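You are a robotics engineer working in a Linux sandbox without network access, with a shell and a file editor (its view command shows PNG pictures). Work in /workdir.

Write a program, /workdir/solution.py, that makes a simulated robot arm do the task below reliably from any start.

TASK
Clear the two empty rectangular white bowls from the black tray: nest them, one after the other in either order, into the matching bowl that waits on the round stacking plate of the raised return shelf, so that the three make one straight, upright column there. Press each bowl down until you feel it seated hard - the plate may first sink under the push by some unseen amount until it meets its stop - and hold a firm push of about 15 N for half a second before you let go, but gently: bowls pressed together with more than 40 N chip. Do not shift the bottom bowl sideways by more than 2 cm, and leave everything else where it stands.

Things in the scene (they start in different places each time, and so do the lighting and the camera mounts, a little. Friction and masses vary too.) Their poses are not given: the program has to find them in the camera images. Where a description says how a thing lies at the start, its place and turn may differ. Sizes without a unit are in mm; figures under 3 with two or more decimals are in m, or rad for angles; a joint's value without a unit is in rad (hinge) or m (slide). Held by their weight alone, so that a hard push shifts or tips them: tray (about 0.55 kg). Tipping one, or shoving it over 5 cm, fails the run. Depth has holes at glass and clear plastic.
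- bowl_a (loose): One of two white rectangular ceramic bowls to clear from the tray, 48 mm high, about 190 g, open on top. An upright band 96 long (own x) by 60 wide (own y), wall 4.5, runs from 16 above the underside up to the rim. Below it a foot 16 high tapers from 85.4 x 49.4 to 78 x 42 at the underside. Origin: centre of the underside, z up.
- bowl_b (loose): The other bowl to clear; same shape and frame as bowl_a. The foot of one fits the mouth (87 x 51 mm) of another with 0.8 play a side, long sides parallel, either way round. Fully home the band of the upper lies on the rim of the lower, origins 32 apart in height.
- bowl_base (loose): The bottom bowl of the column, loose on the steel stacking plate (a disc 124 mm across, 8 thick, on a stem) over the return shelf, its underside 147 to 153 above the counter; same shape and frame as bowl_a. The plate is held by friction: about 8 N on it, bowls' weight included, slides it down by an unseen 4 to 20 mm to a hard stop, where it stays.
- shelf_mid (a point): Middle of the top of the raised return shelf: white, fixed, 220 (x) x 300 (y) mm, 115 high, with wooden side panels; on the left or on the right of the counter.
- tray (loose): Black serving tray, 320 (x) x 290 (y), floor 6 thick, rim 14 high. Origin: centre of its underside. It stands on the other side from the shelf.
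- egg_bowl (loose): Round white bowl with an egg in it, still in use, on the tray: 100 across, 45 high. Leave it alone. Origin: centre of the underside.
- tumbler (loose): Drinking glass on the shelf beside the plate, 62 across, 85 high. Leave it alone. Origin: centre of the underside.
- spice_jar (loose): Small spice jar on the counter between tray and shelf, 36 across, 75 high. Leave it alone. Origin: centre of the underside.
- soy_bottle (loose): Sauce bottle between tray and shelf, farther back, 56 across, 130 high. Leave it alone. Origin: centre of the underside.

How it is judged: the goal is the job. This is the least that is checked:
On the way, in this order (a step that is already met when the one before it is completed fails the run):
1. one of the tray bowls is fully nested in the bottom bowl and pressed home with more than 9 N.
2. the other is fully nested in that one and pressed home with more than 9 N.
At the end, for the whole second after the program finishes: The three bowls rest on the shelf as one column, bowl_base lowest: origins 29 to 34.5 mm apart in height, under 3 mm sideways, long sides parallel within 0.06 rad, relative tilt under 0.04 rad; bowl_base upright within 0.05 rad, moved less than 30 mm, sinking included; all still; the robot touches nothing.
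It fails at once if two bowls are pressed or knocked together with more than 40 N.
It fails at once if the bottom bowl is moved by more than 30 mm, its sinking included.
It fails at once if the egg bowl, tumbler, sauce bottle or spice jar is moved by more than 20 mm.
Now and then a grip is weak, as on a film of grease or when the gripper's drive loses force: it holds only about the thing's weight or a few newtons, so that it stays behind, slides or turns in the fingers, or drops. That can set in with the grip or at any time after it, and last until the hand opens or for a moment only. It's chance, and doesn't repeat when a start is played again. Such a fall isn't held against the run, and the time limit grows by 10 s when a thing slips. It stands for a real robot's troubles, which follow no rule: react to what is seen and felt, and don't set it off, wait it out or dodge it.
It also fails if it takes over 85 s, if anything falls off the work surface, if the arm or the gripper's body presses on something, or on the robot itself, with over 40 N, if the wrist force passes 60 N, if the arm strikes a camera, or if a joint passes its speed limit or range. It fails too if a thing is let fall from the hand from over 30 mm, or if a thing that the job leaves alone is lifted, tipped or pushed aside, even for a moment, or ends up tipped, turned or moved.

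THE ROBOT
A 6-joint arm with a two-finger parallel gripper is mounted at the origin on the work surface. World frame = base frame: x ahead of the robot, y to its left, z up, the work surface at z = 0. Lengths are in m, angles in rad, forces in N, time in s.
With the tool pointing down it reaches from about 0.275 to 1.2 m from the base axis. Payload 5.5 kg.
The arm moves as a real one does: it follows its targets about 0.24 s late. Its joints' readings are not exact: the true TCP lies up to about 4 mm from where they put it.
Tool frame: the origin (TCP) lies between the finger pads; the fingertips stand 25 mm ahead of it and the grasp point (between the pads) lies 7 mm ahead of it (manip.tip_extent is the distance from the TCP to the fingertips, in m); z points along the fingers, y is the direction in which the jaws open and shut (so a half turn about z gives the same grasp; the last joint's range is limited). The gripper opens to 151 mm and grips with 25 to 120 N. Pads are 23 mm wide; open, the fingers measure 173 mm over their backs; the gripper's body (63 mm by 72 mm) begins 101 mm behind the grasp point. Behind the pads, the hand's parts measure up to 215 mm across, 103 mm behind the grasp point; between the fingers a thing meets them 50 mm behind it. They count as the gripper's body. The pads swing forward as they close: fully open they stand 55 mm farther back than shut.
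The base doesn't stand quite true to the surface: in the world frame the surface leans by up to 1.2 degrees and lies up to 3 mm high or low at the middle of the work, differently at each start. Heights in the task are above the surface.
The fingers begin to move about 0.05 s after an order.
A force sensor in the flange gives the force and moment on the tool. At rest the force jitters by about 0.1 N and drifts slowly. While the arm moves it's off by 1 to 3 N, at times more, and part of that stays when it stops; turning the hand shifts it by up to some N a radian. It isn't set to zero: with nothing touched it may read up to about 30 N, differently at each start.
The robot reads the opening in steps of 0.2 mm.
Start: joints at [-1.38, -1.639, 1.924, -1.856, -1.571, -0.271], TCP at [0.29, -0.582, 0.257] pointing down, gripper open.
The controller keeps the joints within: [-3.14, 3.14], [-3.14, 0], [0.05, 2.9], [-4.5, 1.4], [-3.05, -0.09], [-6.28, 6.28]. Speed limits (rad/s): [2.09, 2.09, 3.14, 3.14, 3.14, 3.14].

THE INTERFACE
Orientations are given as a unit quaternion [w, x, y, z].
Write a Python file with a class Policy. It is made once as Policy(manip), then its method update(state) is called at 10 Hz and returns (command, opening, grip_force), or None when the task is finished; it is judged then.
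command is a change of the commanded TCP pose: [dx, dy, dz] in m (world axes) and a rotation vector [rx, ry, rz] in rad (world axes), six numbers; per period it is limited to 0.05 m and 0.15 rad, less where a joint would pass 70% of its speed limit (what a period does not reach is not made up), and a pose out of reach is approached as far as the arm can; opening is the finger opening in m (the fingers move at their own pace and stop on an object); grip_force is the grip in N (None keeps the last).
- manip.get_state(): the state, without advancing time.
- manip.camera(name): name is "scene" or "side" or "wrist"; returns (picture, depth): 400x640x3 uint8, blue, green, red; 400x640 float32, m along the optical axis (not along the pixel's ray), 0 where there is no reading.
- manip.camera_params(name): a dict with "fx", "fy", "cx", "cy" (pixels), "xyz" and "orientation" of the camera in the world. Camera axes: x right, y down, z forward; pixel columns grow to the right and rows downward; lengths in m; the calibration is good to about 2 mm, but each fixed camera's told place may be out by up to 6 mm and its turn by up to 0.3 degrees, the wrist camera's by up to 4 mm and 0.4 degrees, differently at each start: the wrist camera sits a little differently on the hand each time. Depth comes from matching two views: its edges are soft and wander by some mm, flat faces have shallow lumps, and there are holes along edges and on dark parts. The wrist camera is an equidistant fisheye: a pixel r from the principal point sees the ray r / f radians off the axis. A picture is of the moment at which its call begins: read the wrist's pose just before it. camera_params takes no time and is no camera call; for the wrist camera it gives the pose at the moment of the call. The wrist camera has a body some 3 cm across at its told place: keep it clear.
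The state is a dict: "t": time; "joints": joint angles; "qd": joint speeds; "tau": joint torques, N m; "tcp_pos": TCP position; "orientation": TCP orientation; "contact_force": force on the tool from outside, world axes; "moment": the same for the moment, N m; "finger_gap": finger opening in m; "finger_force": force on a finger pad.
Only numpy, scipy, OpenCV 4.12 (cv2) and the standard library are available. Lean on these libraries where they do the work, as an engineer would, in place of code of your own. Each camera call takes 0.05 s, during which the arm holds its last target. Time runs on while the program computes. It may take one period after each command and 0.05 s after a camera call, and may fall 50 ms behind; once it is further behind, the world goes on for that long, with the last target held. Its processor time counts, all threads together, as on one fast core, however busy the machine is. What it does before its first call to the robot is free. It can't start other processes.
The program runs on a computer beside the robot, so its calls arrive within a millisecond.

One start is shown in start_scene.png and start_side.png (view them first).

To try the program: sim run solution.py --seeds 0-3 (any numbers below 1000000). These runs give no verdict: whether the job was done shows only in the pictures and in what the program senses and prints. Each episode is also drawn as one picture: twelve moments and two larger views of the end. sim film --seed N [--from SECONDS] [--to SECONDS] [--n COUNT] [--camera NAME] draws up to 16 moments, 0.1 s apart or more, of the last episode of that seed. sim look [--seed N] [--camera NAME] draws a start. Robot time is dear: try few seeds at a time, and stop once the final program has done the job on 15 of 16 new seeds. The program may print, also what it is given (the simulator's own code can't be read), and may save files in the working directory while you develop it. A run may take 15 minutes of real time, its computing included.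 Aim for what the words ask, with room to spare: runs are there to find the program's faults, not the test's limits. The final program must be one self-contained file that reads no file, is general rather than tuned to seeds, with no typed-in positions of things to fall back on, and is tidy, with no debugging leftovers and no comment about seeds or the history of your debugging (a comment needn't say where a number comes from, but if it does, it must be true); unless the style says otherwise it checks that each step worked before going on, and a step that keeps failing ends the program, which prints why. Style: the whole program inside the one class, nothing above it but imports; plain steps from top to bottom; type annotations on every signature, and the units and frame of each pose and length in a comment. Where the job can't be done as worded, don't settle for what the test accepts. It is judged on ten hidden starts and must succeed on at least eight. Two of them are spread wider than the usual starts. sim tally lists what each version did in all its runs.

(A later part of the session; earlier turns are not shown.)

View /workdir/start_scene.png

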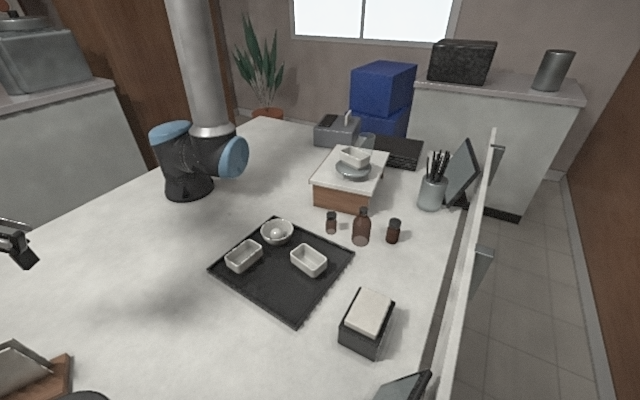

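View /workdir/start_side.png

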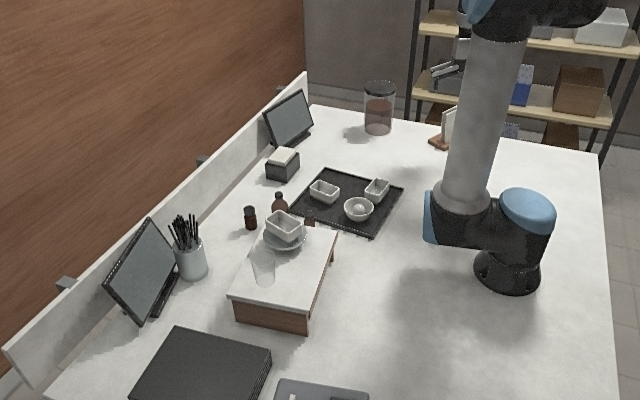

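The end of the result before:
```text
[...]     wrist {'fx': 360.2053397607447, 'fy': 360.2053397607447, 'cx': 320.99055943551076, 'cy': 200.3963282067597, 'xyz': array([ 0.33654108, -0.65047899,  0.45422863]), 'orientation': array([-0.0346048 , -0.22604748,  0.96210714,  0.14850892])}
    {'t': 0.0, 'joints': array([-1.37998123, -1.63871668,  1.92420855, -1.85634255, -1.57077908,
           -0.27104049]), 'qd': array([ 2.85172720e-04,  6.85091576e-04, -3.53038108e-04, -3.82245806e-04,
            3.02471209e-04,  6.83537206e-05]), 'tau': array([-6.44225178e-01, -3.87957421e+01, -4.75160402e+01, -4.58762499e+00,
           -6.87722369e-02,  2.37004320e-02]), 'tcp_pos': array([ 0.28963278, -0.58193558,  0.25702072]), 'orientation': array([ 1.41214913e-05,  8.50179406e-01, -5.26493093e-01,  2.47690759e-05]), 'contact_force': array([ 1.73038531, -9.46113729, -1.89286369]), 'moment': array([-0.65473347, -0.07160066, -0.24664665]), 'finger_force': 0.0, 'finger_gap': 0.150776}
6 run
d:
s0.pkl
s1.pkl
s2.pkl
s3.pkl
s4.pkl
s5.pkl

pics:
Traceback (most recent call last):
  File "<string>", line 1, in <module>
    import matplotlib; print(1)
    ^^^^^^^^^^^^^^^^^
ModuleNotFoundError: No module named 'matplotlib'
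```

```bash
cd /workdir; cat > lib.py <<'E'
import numpy as np, cv2, pickle
from scipy.spatial.transform import Rotation as R
def rot(q): return R.from_quat([q[1],q[2],q[3],q[0]]).as_matrix()
def cloud(d,p,fish=False):
    v,u=np.mgrid[:400,:640]; x=(u-p['cx'])/p['fx']; y=(v-p['cy'])/p['fy']
    if fish:
        r=np.hypot(x,y)+1e-9; k=np.tan(r)/r; x=x*k;y=y*k
    return np.stack([x*d,y*d,d],-1)@rot(p['orientation']).T+p['xyz']
def top(P,img,ok,res=.002,x0=.1,x1=1.0,y0=-.6,y1=.6):
    P=P[ok];c=img[ok]; W=int((y1-y0)/res);H=int((x1-x0)/res)
    i=((x1-P[:,0])/res).astype(int); j=((y1-P[:,1])/res).astype(int)
    m=(i>=0)&(i<H)&(j>=0)&(j<W)&(P[:,2]<.3); o=np.argsort(P[m,2])
    A=np.zeros((H,W,3),np.uint8);Z=np.zeros((H,W),np.uint8)
    A[i[m][o],j[m][o]]=c[m][o]; Z[i[m][o],j[m][o]]=np.clip(P[m,2][o]*1100+20,1,255)
    C=cv2.applyColorMap(Z,cv2.COLORMAP_TURBO);C[Z==0]=0
    return A,C
E
cat > v.py <<'E'
from lib import *
rows=[];r2=[]
for n in range(6):
    o=pickle.load(open(f'd/s{n}.pkl','rb'))
    rows.append(np.hstack([o[c][0][0] for c in ('scene','side','wrist')]))
    if n<3:
        r2.append(np.hstack([top(cloud(o[c][0][1],o[c][1]),o[c][0][0],o[c][0][1]>0)[1] for c in ('scene','side')]))
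cv2.imwrite('a.png',np.vstack(rows[:3]));cv2.imwrite('c.png',np.vstack(rows[3:]));cv2.imwrite('b.png',np.vstack(r2))
E
python3 v.py
```

View /workdir/a.png

View /workdir/c.png

View /workdir/b.png

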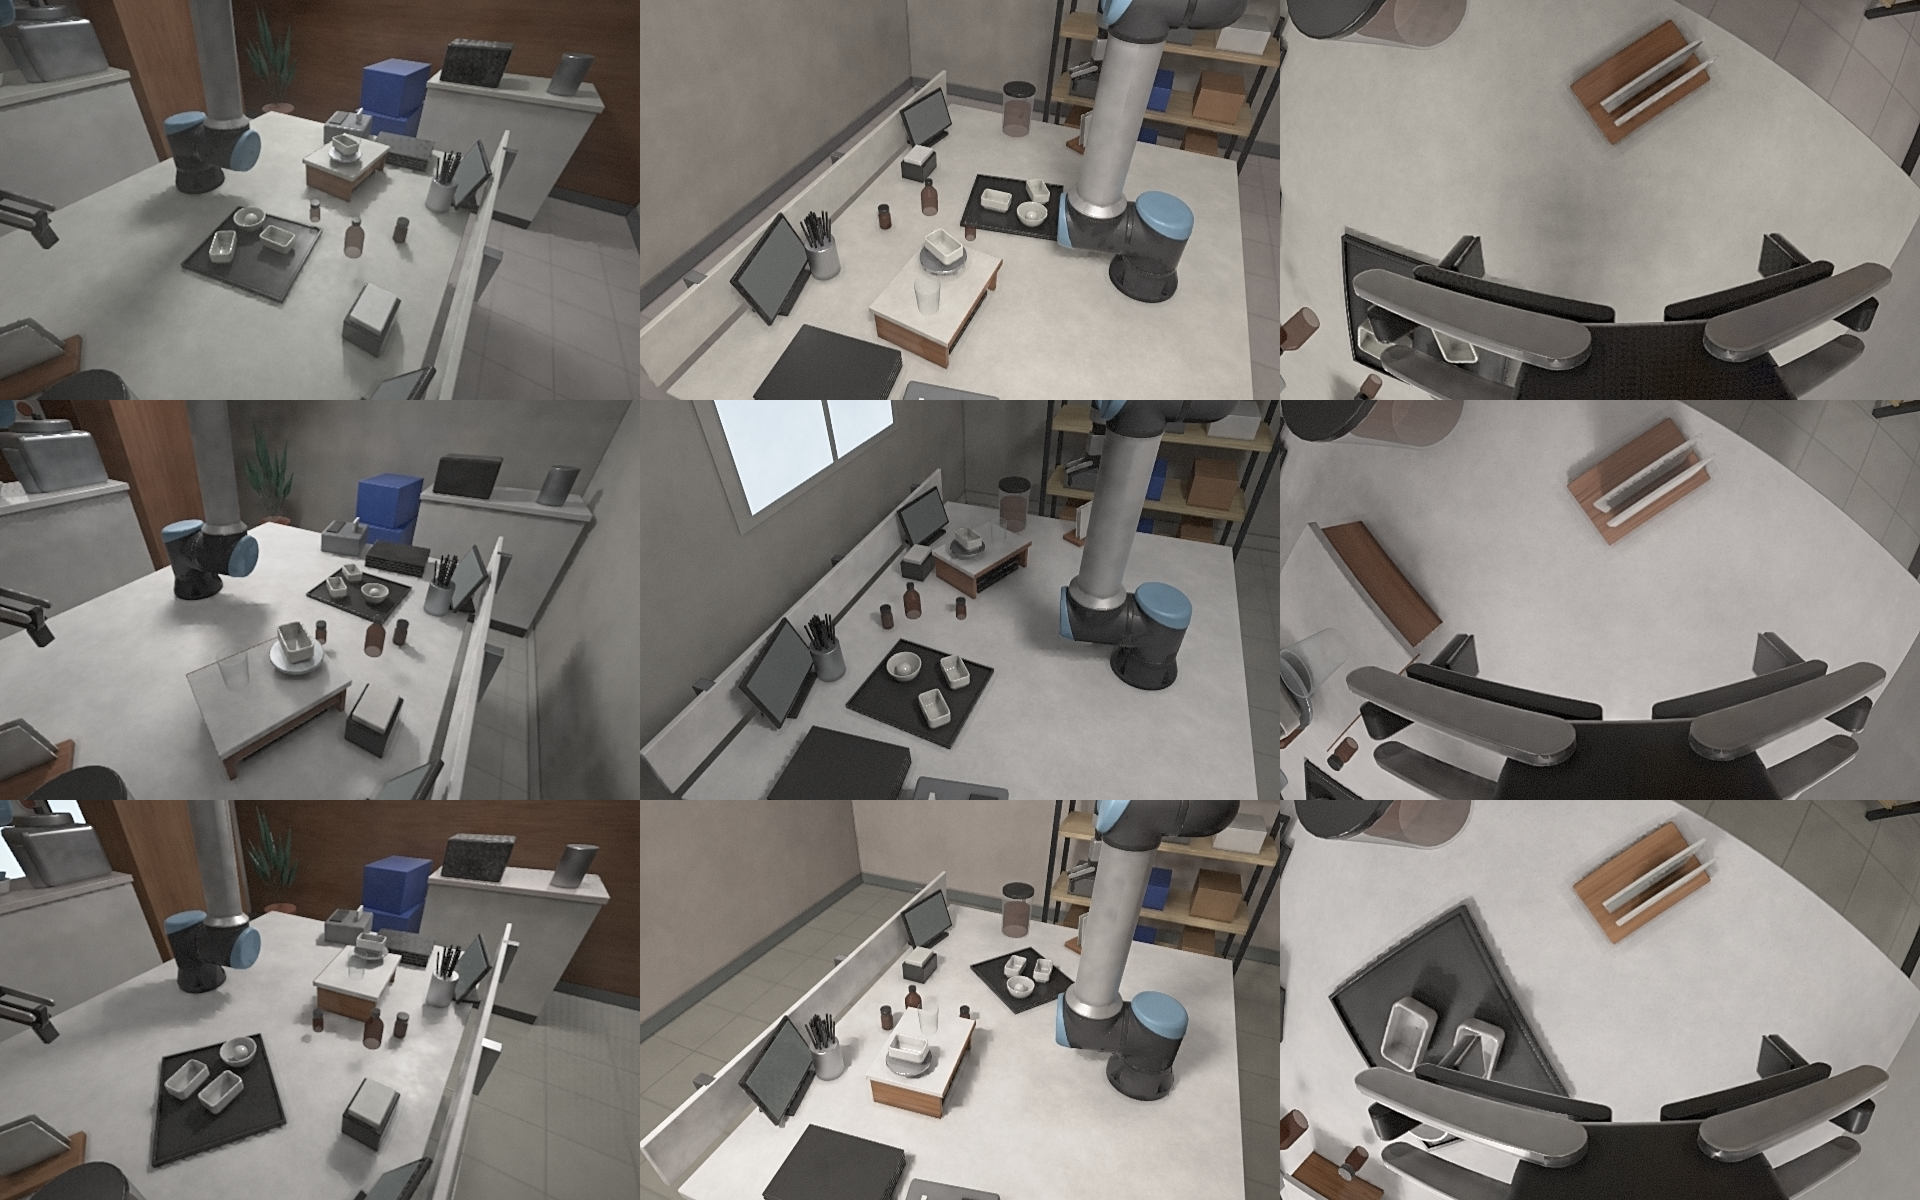

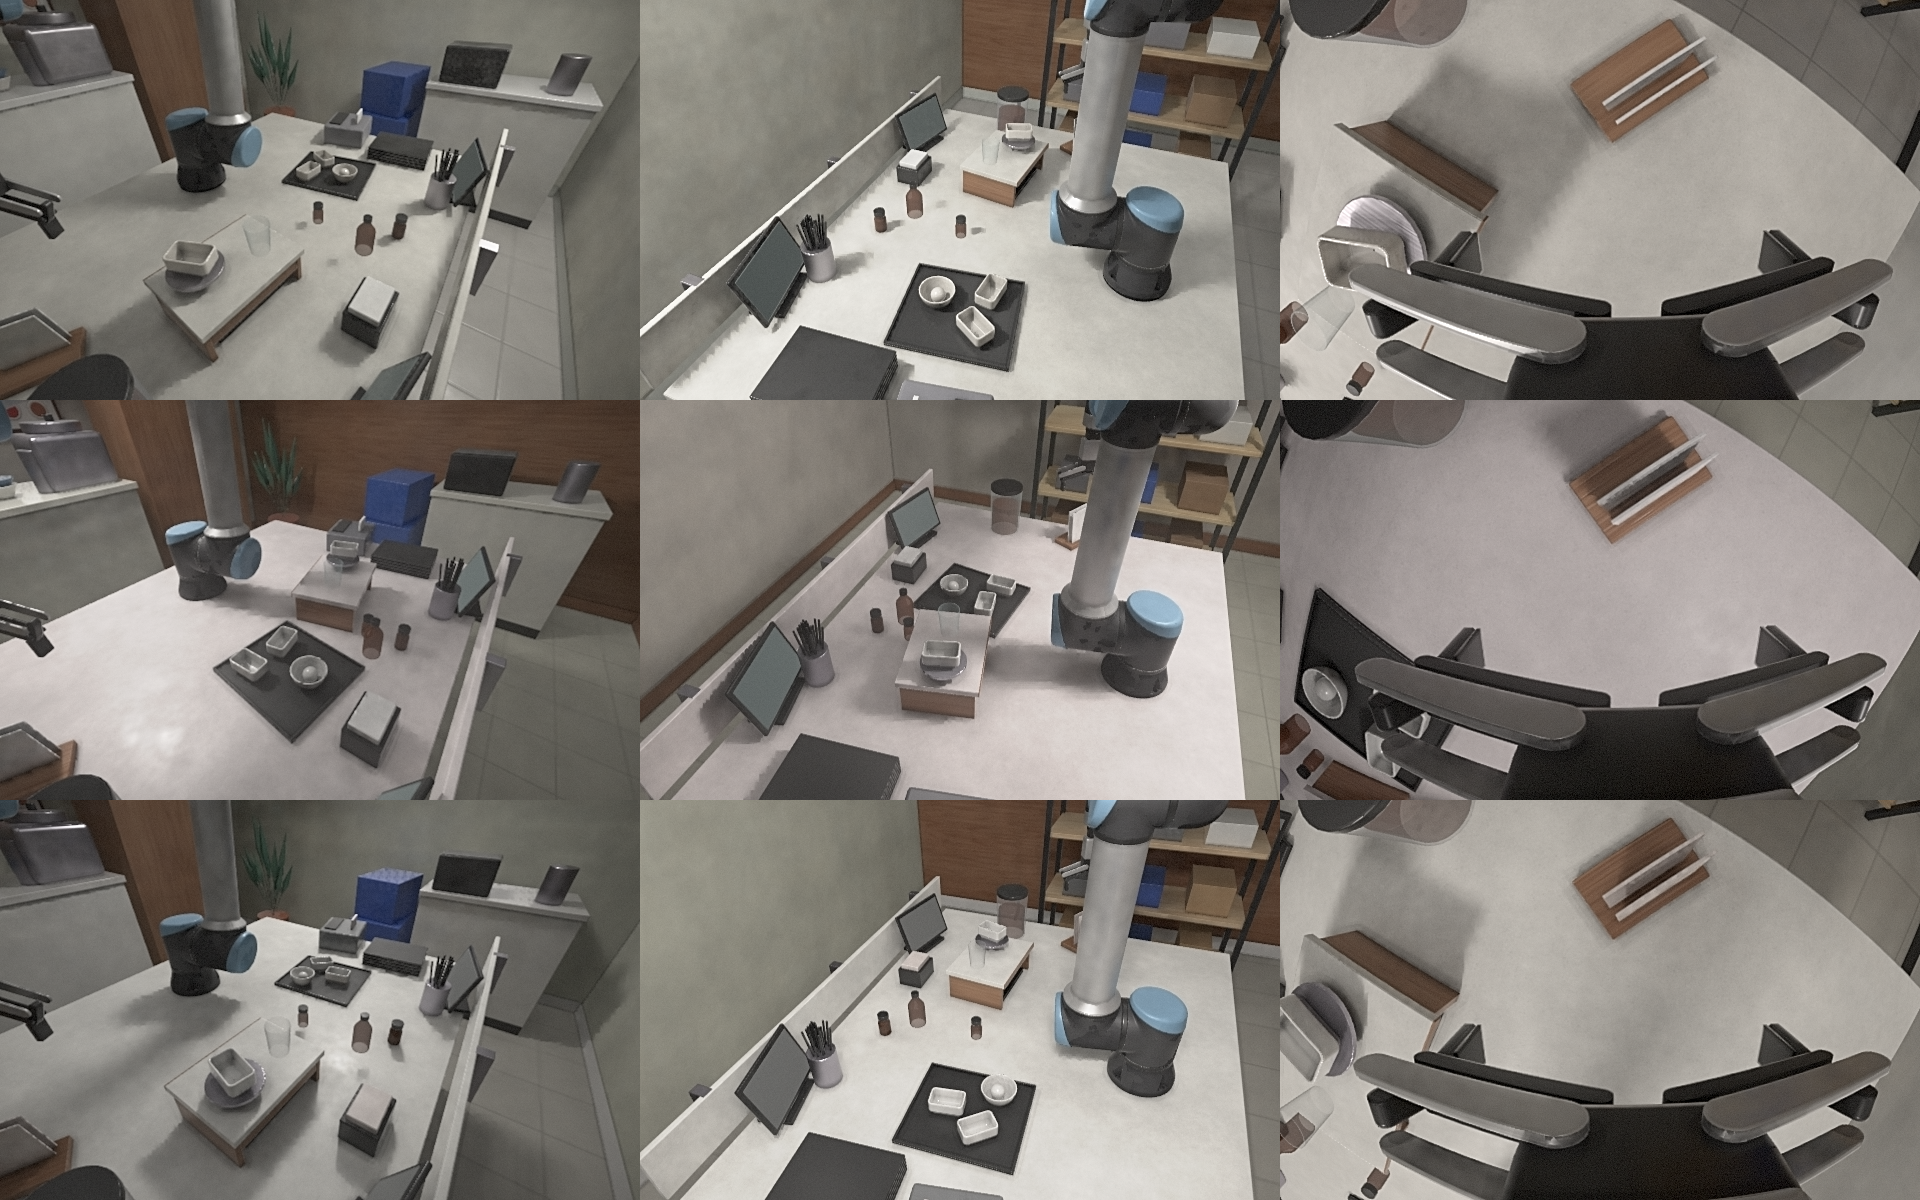

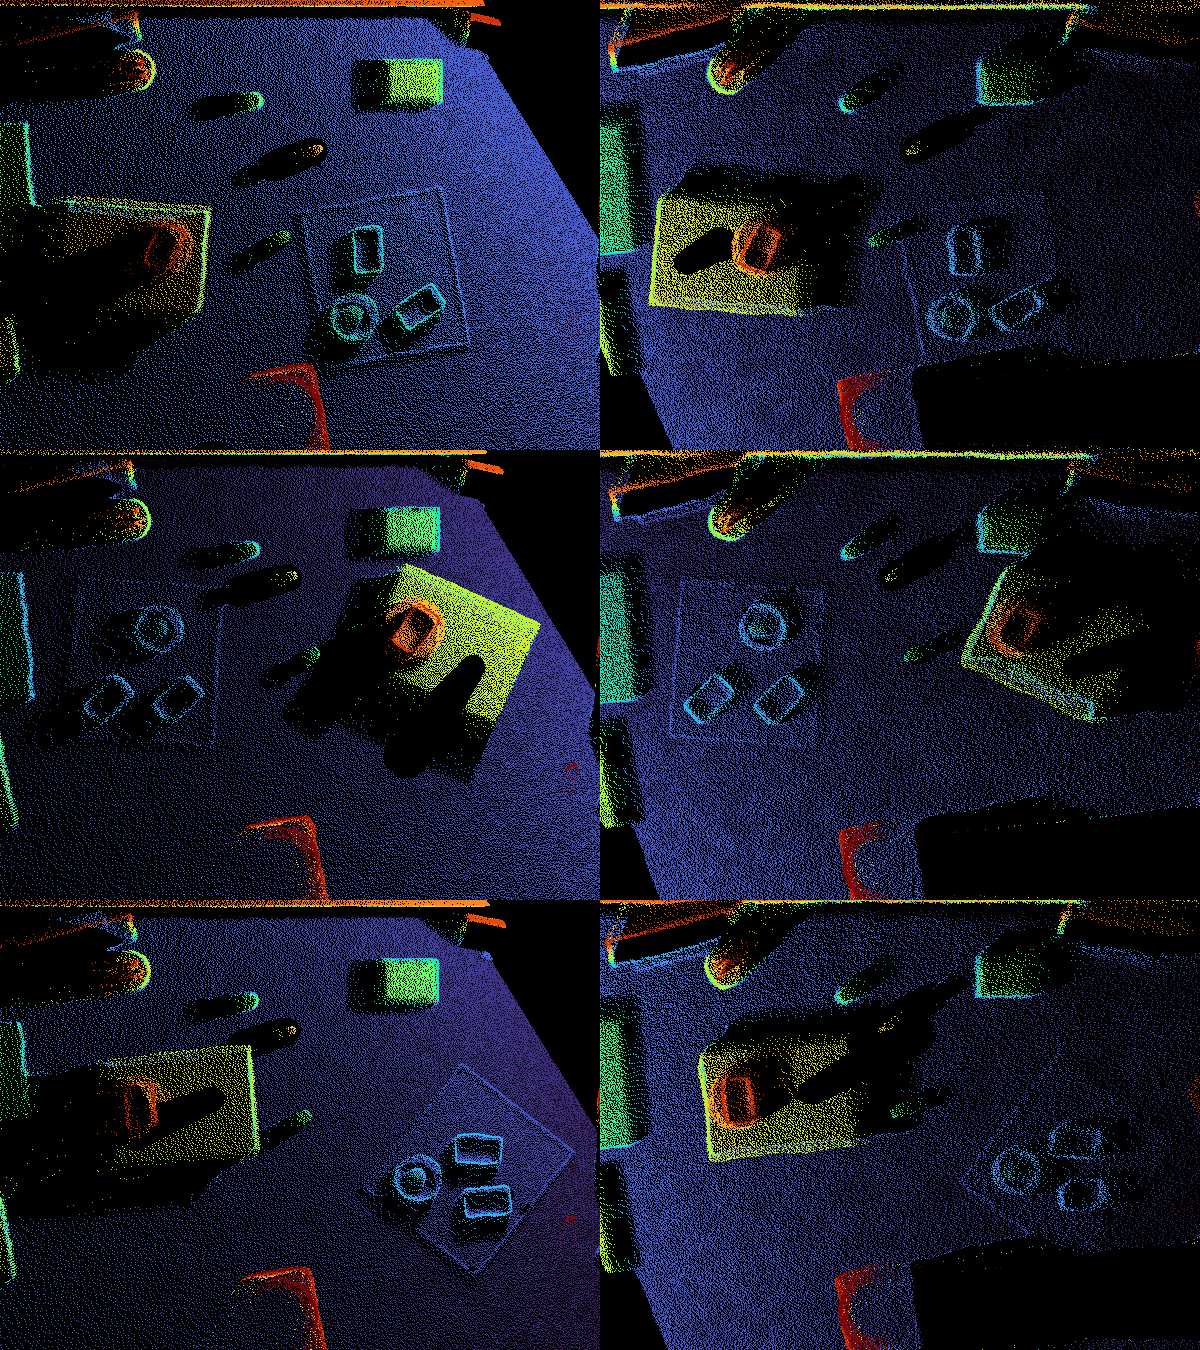

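```bash
cd /workdir; cat > det.py <<'E'
from lib import *
from scipy.optimize import least_squares
import time
def plane(P):
    P=P[(P[:,0]>.15)&(P[:,0]<.9)&(abs(P[:,1])<.6)&(abs(P[:,2])<.03)][::7]
    A=np.c_[P[:,:2],np.ones(len(P))]; k=np.ones(len(P),bool)
    for tol in (.012,.008,.005,.003,.003,.0025):
        c=np.linalg.lstsq(A[k],P[k,2],rcond=None)[0]; k=abs(A@c-P[:,2])<tol
    return c
def box(x,y,a,b):
    return np.maximum(abs(x)-a,abs(y)-b)
def find(clouds,rim,n,res=.003):
    lo=np.array([.1,-.75]);shape=(int(.85/res),int(1.5/res))
    occ=np.zeros(shape,np.float32)
    for P in clouds:
        Q=P[(P[:,2]>rim-.018)&(P[:,2]<rim+.04)]
        ij=np.round((Q[:,:2]-lo)/res).astype(int); m=((ij>=0)&(ij<shape)).all(1)
        occ[ij[m,0],ij[m,1]]=1
    g=np.arange(-24,25)*res; X,Y=np.meshgrid(g,g,indexing='ij'); S=[]
    yaws=np.arange(24)*np.pi/24
    for a in yaws:
        d=box(X*np.cos(a)+Y*np.sin(a),-X*np.sin(a)+Y*np.cos(a),.0455,.0275)
        ring=abs(d)<.004; ins=d<-.011; out=(d>.010)&(d<.018)
        k=ring/ring.sum()-ins/ins.sum()-out/out.sum()
        S.append(cv2.filter2D(occ,-1,k.astype(np.float32)))
    S=np.array(S);B=S.max(0);r=[]
    for _ in range(n):
        i,j=np.unravel_index(B.argmax(),B.shape)
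        r.append((lo[0]+i*res,lo[1]+j*res,yaws[S[:,i,j].argmax()],B[i,j])); cv2.circle(B,(int(j),int(i)),int(.055/res),0,-1)
    return np.array(r),occ
def heights(o):
    cl=[];pl=[]
    for c in ('scene','side'):
        d=o[c][0][1];P=cloud(d,o[c][1])[d>0];k=plane(P);pl.append(k)
        P[:,2]-=P[:,:2]@k[:2]+k[2];cl.append(P)
    return cl,pl
if __name__=='__main__':
    np.set_printoptions(precision=4,suppress=True);ims=[]
    for n in range(6):
        o=pickle.load(open(f'd/s{n}.pkl','rb'));t=time.time()
        cl,pl=heights(o);print(n,pl)
        a,o1=find(cl,.054,4);b,o2=find(cl,.198,2);print(a,'\n',b,time.time()-t)
        ims.append(np.dstack([o1,o2,o2])*255)
    cv2.imwrite('a.png',np.vstack([np.hstack(ims[:3]),np.hstack(ims[3:])]))
E
python3 det.py
```

View /workdir/a.png

```text
0 [array([-0.0053,  0.0156,  0.0162]), array([-0.0056,  0.0118,  0.0012])]
[[ 0.385  -0.24    2.0944  0.5652]
 [ 0.499  -0.132   0.      0.5443]
 [ 0.274  -0.663   1.0472  0.3742]
 [ 0.55    0.456   3.0107  0.3239]] 
 [[0.505  0.276  2.618  0.5813]
 [0.148  0.081  0.2618 0.2809]] 0.7063276767730713
1 [array([-0.0162,  0.0025,  0.0058]), array([-0.0166, -0.0005,  0.0074])]
[[ 0.502   0.381   2.3562  0.6775]
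 [ 0.502   0.24    2.3562  0.6252]
 [ 0.718  -0.24    1.1781  0.384 ]
 [ 0.637  -0.42    1.1781  0.3186]] 
 [[ 0.643  -0.231   2.4871  0.5999]
 [ 0.145   0.075   0.2618  0.2862]] 0.6411218643188477
2 [array([ 0.0032,  0.0197, -0.0027]), array([ 0.0093,  0.0155, -0.0051])]
[[ 0.397  -0.372   1.7017  0.4954]
 [ 0.502  -0.354   1.5708  0.4739]
 [ 0.271  -0.66    1.0472  0.3674]
 [ 0.532   0.354   0.1309  0.3121]] 
 [[0.598  0.321  0.1309 0.5495]
 [0.226  0.075  1.7017 0.3411]] 0.605057954788208
3 [array([ 0.0206,  0.0049, -0.0123]), array([ 0.0197,  0.0012, -0.0084])]
[[ 0.364   0.243   1.4399  0.6699]
 [ 0.361   0.369   2.618   0.6486]
 [ 0.277  -0.663   1.0472  0.4069]
 [ 0.583  -0.228   3.0107  0.384 ]] 
 [[ 0.493  -0.399   0.3927  0.4932]
 [ 0.238   0.021   1.7017  0.3733]] 0.5729069709777832
4 [array([-0.0154, -0.0015,  0.0135]), array([-0.014 , -0.0018,  0.0098])]
[[ 0.478  -0.225   0.      0.6426]
 [ 0.496  -0.102   1.7017  0.5526]
 [ 0.583   0.099   0.2618  0.2965]
 [ 0.538   0.33    0.2618  0.2955]] 
 [[0.493  0.291  0.2618 0.5372]
 [0.22   0.072  1.8326 0.2896]] 0.6381032466888428
5 [array([-0.0035,  0.0159,  0.0014]), array([-0.0008,  0.02  ,  0.0005])]
[[ 0.373   0.378   0.7854  0.6619]
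 [ 0.478   0.324   0.1309  0.5571]
 [ 0.631  -0.399   1.5708  0.3646]
 [ 0.625  -0.177   3.0107  0.3484]] 
 [[ 0.589  -0.366   2.8798  0.6125]
 [ 0.235   0.021   1.7017  0.3096]] 0.4532761573791504
[ WARN:0@4.003] global loadsave.cpp:1063 imwrite_ Unsupported depth image for selected encoder is fallbacked to CV_8U.
```

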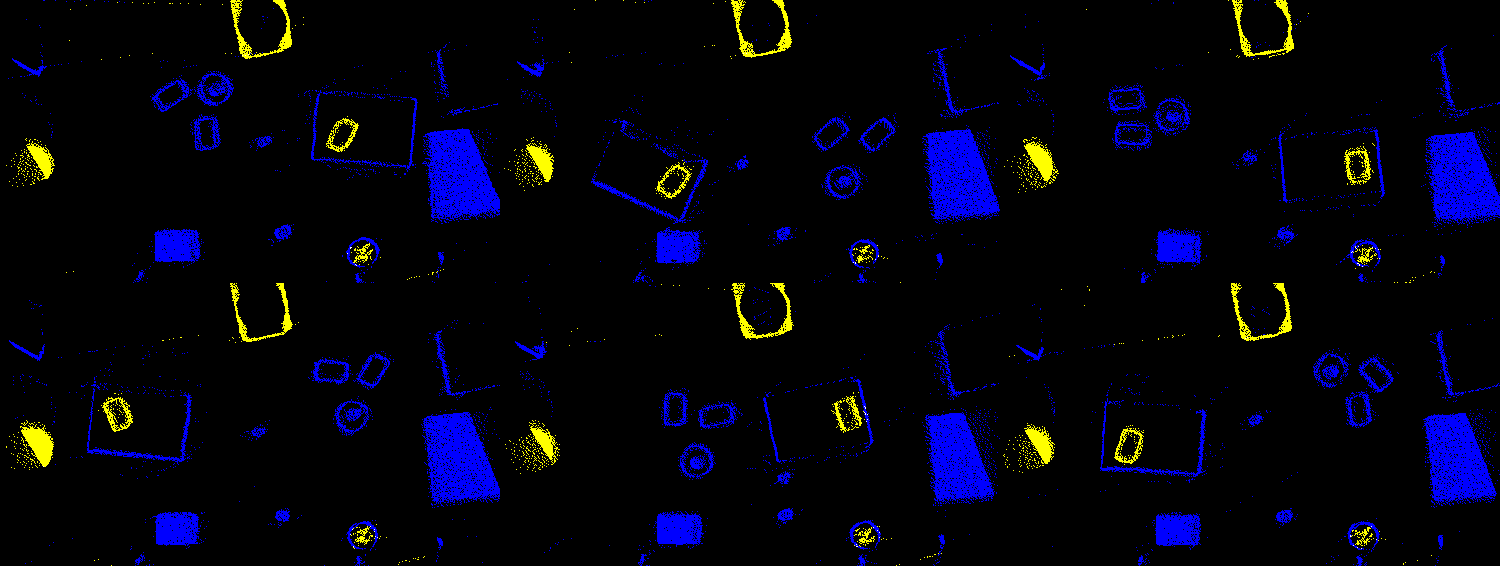

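```bash
cd /workdir; cat > probe2.py <<'E'
import sys; sys.path.insert(0,'/workdir')
from det import *
import os
class Policy:
    def __init__(s, m):
        s.m=m; s.g=s.run(); s.op=.15; s.f=40; s.log=[]
    def update(s, st):
        s.st=st
        c=next(s.g,None)
        return None if c is None else (c,s.op,s.f)
    def wait(s,n):
        for _ in range(n): yield np.zeros(6)
    def move(s,p,yaw,v=.35):
        Rt=R.from_euler('z',yaw)*R.from_euler('x',np.pi)
        dp=np.array(p)-s.p; dr=(Rt*s.R.inv()).as_rotvec()
        n=int(max(np.linalg.norm(dp)/v*15,np.linalg.norm(dr)/1.2*15,3))+1
        u=np.diff((1-np.cos(np.linspace(0,np.pi,n+1)))/2)
        for k in u: yield np.r_[dp,dr]*k
        s.p=np.array(p);s.R=Rt
        for i in range(8):
            yield np.zeros(6)
            print('  settle',i,np.round((s.st['tcp_pos']-s.p)*1e3,2),np.round(s.st['contact_force'],1))
    def snap(s,tag):
        p=s.m.camera_params('wrist');st=s.m.get_state();s.log.append((tag,st,p,s.m.camera('wrist')))
    def run(s):
        o={c:(s.m.camera(c),s.m.camera_params(c)) for c in('scene','side')}
        cl,pl=heights(o);k=np.mean(pl,0)
        a=find(cl,.054,2)[0];b=find(cl,.198,1)[0][0]
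        s.p=s.st['tcp_pos'];s.R=R.from_matrix(rot(s.st['orientation']))
        yield from s.move(s.p+[0,0,.08],-1.1)
        for t,h in((b,.198),(a[0],.054)):
            az=np.arctan2(t[1],t[0]); y=az+(t[2]-az+np.pi/2)%np.pi-np.pi/2
            z=k@[t[0],t[1],1]+h
            s.op=.15
            yield from s.move([t[0],t[1],.33],y)
            for back,up in((0.05,.05),(0,.05),(0.0,.1)):
                yield from s.move([t[0]-back*np.cos(y),t[1]-back*np.sin(y),z+up],y); s.snap((t,z))
            if h>.1:
                for op in(.12,.096,.08,.06,.03,0):
                    s.op=op
                    for i in range(12):
                        yield np.zeros(6)
                        if op==.12 or op==0: print(s.st['t'],s.st['finger_gap'])
                    s.snap(('op',op))
        s.op=.09
        yield from s.move([t[0],t[1],z+.04],y); s.snap((t,z))
        yield from s.move([t[0],t[1],z-.005],y,.1); s.snap((t,z))
        s.op=.04
        for i in range(12):
            yield np.zeros(6); print(s.st['finger_gap'],s.st['finger_force'],s.st['contact_force'])
        s.snap((t,z))
        yield from s.move([t[0],t[1],z+.06],y,.1); s.snap((t,z))
        yield from s.move([t[0],t[1],z+.25],y); s.snap((t,z))
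        n=len([f for f in os.listdir('d') if f.startswith('w')])
        pickle.dump(s.log,open(f'd/w{n}.pkl','wb'))
E
sim run probe2.py --seeds 0 | grep -v 'settle [0157]'; cat > v.py <<'E'
from lib import *
L=pickle.load(open('d/w0.pkl','rb'))
def dv(d):
    c=cv2.applyColorMap(np.clip((d-.1)/.3*255,0,255).astype(np.uint8),cv2.COLORMAP_TURBO);c[d==0]=0;return c
def sheet(ix,f): cv2.imwrite(f,np.vstack([np.hstack([L[i][3][0],dv(L[i][3][1])]) for i in ix]))
print(len(L));sheet([0,1,6],'a.png');sheet([9,12,15],'b.png')
E
python3 v.py
```

View /workdir/a.png

View /workdir/b.png

```text
seed 0: ran (33.98 s, 0.43 s of it while the program computed)
  peaks (forces smoothed over 0.04 s; joint_speed as a share of its limit): {'wrist_N': 13.54, 'joint_speed': 0.41}
  printed:
      settle 2 [ 0.1  -0.43 -4.68] [  4.3   7.9 -13.8]
      settle 3 [ 0.07 -0.22 -1.98] [  3.8   8.3 -13.5]
      settle 4 [ 0.   -0.13 -0.81] [  4.1   8.1 -13.8]
      settle 6 [ 0.04 -0.05 -0.13] [  4.1   8.1 -13.7]
      settle 2 [-0.24 -1.08  0.03] [  1.    7.9 -14. ]
      settle 3 [-0.08 -0.47  0.  ] [  1.3   8.  -14. ]
      settle 4 [-0.02 -0.23  0.02] [  1.2   7.7 -13.8]
      settle 6 [-0.01 -0.07  0.01] [  1.    7.7 -13.7]
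      settle 2 [ 2.66 -1.49  4.29] [  1.1   7.2 -14.4]
      settle 3 [ 1.11 -0.65  1.85] [  0.6   8.2 -13.5]
      settle 4 [ 0.51 -0.28  0.83] [  1.3   8.3 -13.6]
      settle 6 [ 0.11 -0.06  0.18] [  1.4   7.7 -13.6]
      settle 2 [-2.59  1.55  0.02] [  0.9   7.8 -13.6]
      settle 3 [-1.1   0.68  0.02] [  0.5   7.9 -13.3]
      settle 4 [-0.43  0.27  0.03] [  0.8   7.8 -13.4]
      settle 6 [-0.1   0.03  0.  ] [  0.6   8.  -13.7]
      settle 2 [ 0.25  0.02 -2.94] [  1.5   7.6 -14.1]
      settle 3 [ 0.11  0.01 -1.24] [  1.1   7.8 -13.9]
      settle 4 [ 0.12  0.01 -0.51] [  0.9   7.5 -14. ]
      settle 6 [ 0.04 -0.01 -0.07] [  0.7   7.5 -13.9]
    10.1833 0.14532399999999998
    10.2833 0.133104
    10.3833 0.12032
    10.4833 0.119944
    10.5833 0.119944
    10.6833 0.119944
    10.7833 0.119944
    10.8833 0.119944
    10.9833 0.119944
    11.0833 0.119944
    11.1833 0.119944
    11.2833 0.119944
    16.4333 0.023687999999999997
    16.5333 0.007708
    16.6333 0.0
    16.7333 0.0
    16.8333 0.0
    16.9333 0.0
    17.0333 -0.0
    17.1333 0.0
    17.2333 0.0
    17.3333 0.0
    17.4333 0.0
    17.5333 -0.0
      settle 2 [ 0.46  1.65 -0.05] [  3.9   8.4 -13.6]
      settle 3 [ 0.21  0.7  -0.02] [  3.6   8.1 -13.8]
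      settle 4 [0.11 0.29 0.02] [  4.    8.3 -13.7]
      settle 6 [0.02 0.02 0.03] [  4.1   8.6 -13.7]
      settle 2 [ 0.39 -0.7   3.25] [  3.4   8.5 -13.7]
      settle 3 [ 0.18 -0.26  1.4 ] [  3.8   8.3 -13.2]
      settle 4 [ 0.09 -0.13  0.65] [  3.8   8.4 -13.7]
      settle 6 [ 0.01 -0.02  0.12] [  3.9   8.3 -13.5]
      settle 2 [-1.52  2.66  0.1 ] [  3.5   8.6 -13.3]
      settle 3 [-0.65  1.14  0.09] [  3.7   8.8 -13.6]
      settle 4 [-0.28  0.49  0.03] [  3.7   8.8 -13.6]
      settle 6 [-0.02  0.07  0.04] [  3.7   8.4 -13.6]
      settle 2 [ 0.19 -0.24 -2.96] [  3.4   8.5 -14.1]
      settle 3 [ 0.11 -0.14 -1.28] [  3.9   8.7 -13.5]
      settle 4 [ 0.04 -0.07 -0.52] [  3.5   8.9 -13.7]
      settle 6 [ 0.04 -0.02 -0.09] [  3.6   8.8 -13.6]
      settle 2 [-0.03 -0.    3.52] [  3.5   8.5 -12.9]
      settle 3 [-0.01 -0.03  1.56] [  3.9   8.1 -13.1]
      settle 4 [-0.   -0.02  0.67] [  4.    8.  -13.1]
      settle 6 [ 0.03 -0.04  0.17] [  3.7   8.2 -13.2]
      settle 2 [-0.02  0.    1.26] [  4.2   8.6 -13.9]
      settle 3 [ 0.   -0.02  0.55] [  4.    8.4 -13.7]
      settle 4 [0.02 0.   0.24] [  3.9   8.5 -13.3]
      settle 6 [ 0.03 -0.    0.07] [  4.1   8.5 -13.7]
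    0.08366 0.0 [  3.77786396   8.30037051 -13.40733707]
    0.06767999999999999 0.0 [  4.02524521   8.52813579 -13.1958065 ]
    0.059595999999999996 40.81925597973168 [ 3.01738911  9.39169726 -5.6341742 ]
    0.059595999999999996 40.88278629351407 [ 3.30514424  9.29791423 -5.45201419]
    0.059407999999999996 23.52763742208481 [  4.00085035   8.54640449 -13.96039715]
    0.059784 7.4333638697862625 [  4.18813792   8.10352918 -12.87056826]
    0.059784 7.224507853388786 [  4.42768943   8.10510951 -12.48920933]
    0.059784 7.216295823454857 [  4.37762116   7.95319912 -12.5792353 ]
    0.059784 7.215592414140701 [  4.33088172   8.13578396 -12.82794919]
    0.059784 7.21645250916481 [  4.47599478   8.09430986 -12.84447012]
    0.059784 7.216775268316269 [  4.24836578   8.00424206 -12.85023858]
    0.059784 7.217146307229996 [  4.28953705   7.78768338 -12.60154294]
      settle 2 [ 0.07 -0.12 -0.95] [  4.2   8.5 -14.4]
      settle 3 [ 0.06 -0.06 -0.4 ] [  4.3   8.3 -13.8]
      settle 4 [ 0.05 -0.04 -0.14] [  4.1   8.1 -14.2]
      settle 6 [ 0.01 -0.01 -0.02] [  4.3   8.6 -13.6]
      settle 2 [ 0.24 -0.33 -3.42] [  3.8   8.3 -13.3]
      settle 3 [ 0.11 -0.17 -1.43] [  3.7   8.5 -13.9]
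      settle 4 [ 0.07 -0.09 -0.63] [  3.7   8.4 -13.7]
      settle 6 [ 0.05 -0.03 -0.06] [  3.9   8.4 -14.2]
seed 0 drawn, picture: /workdir/pics/film_7_0.png
1 run
17
```

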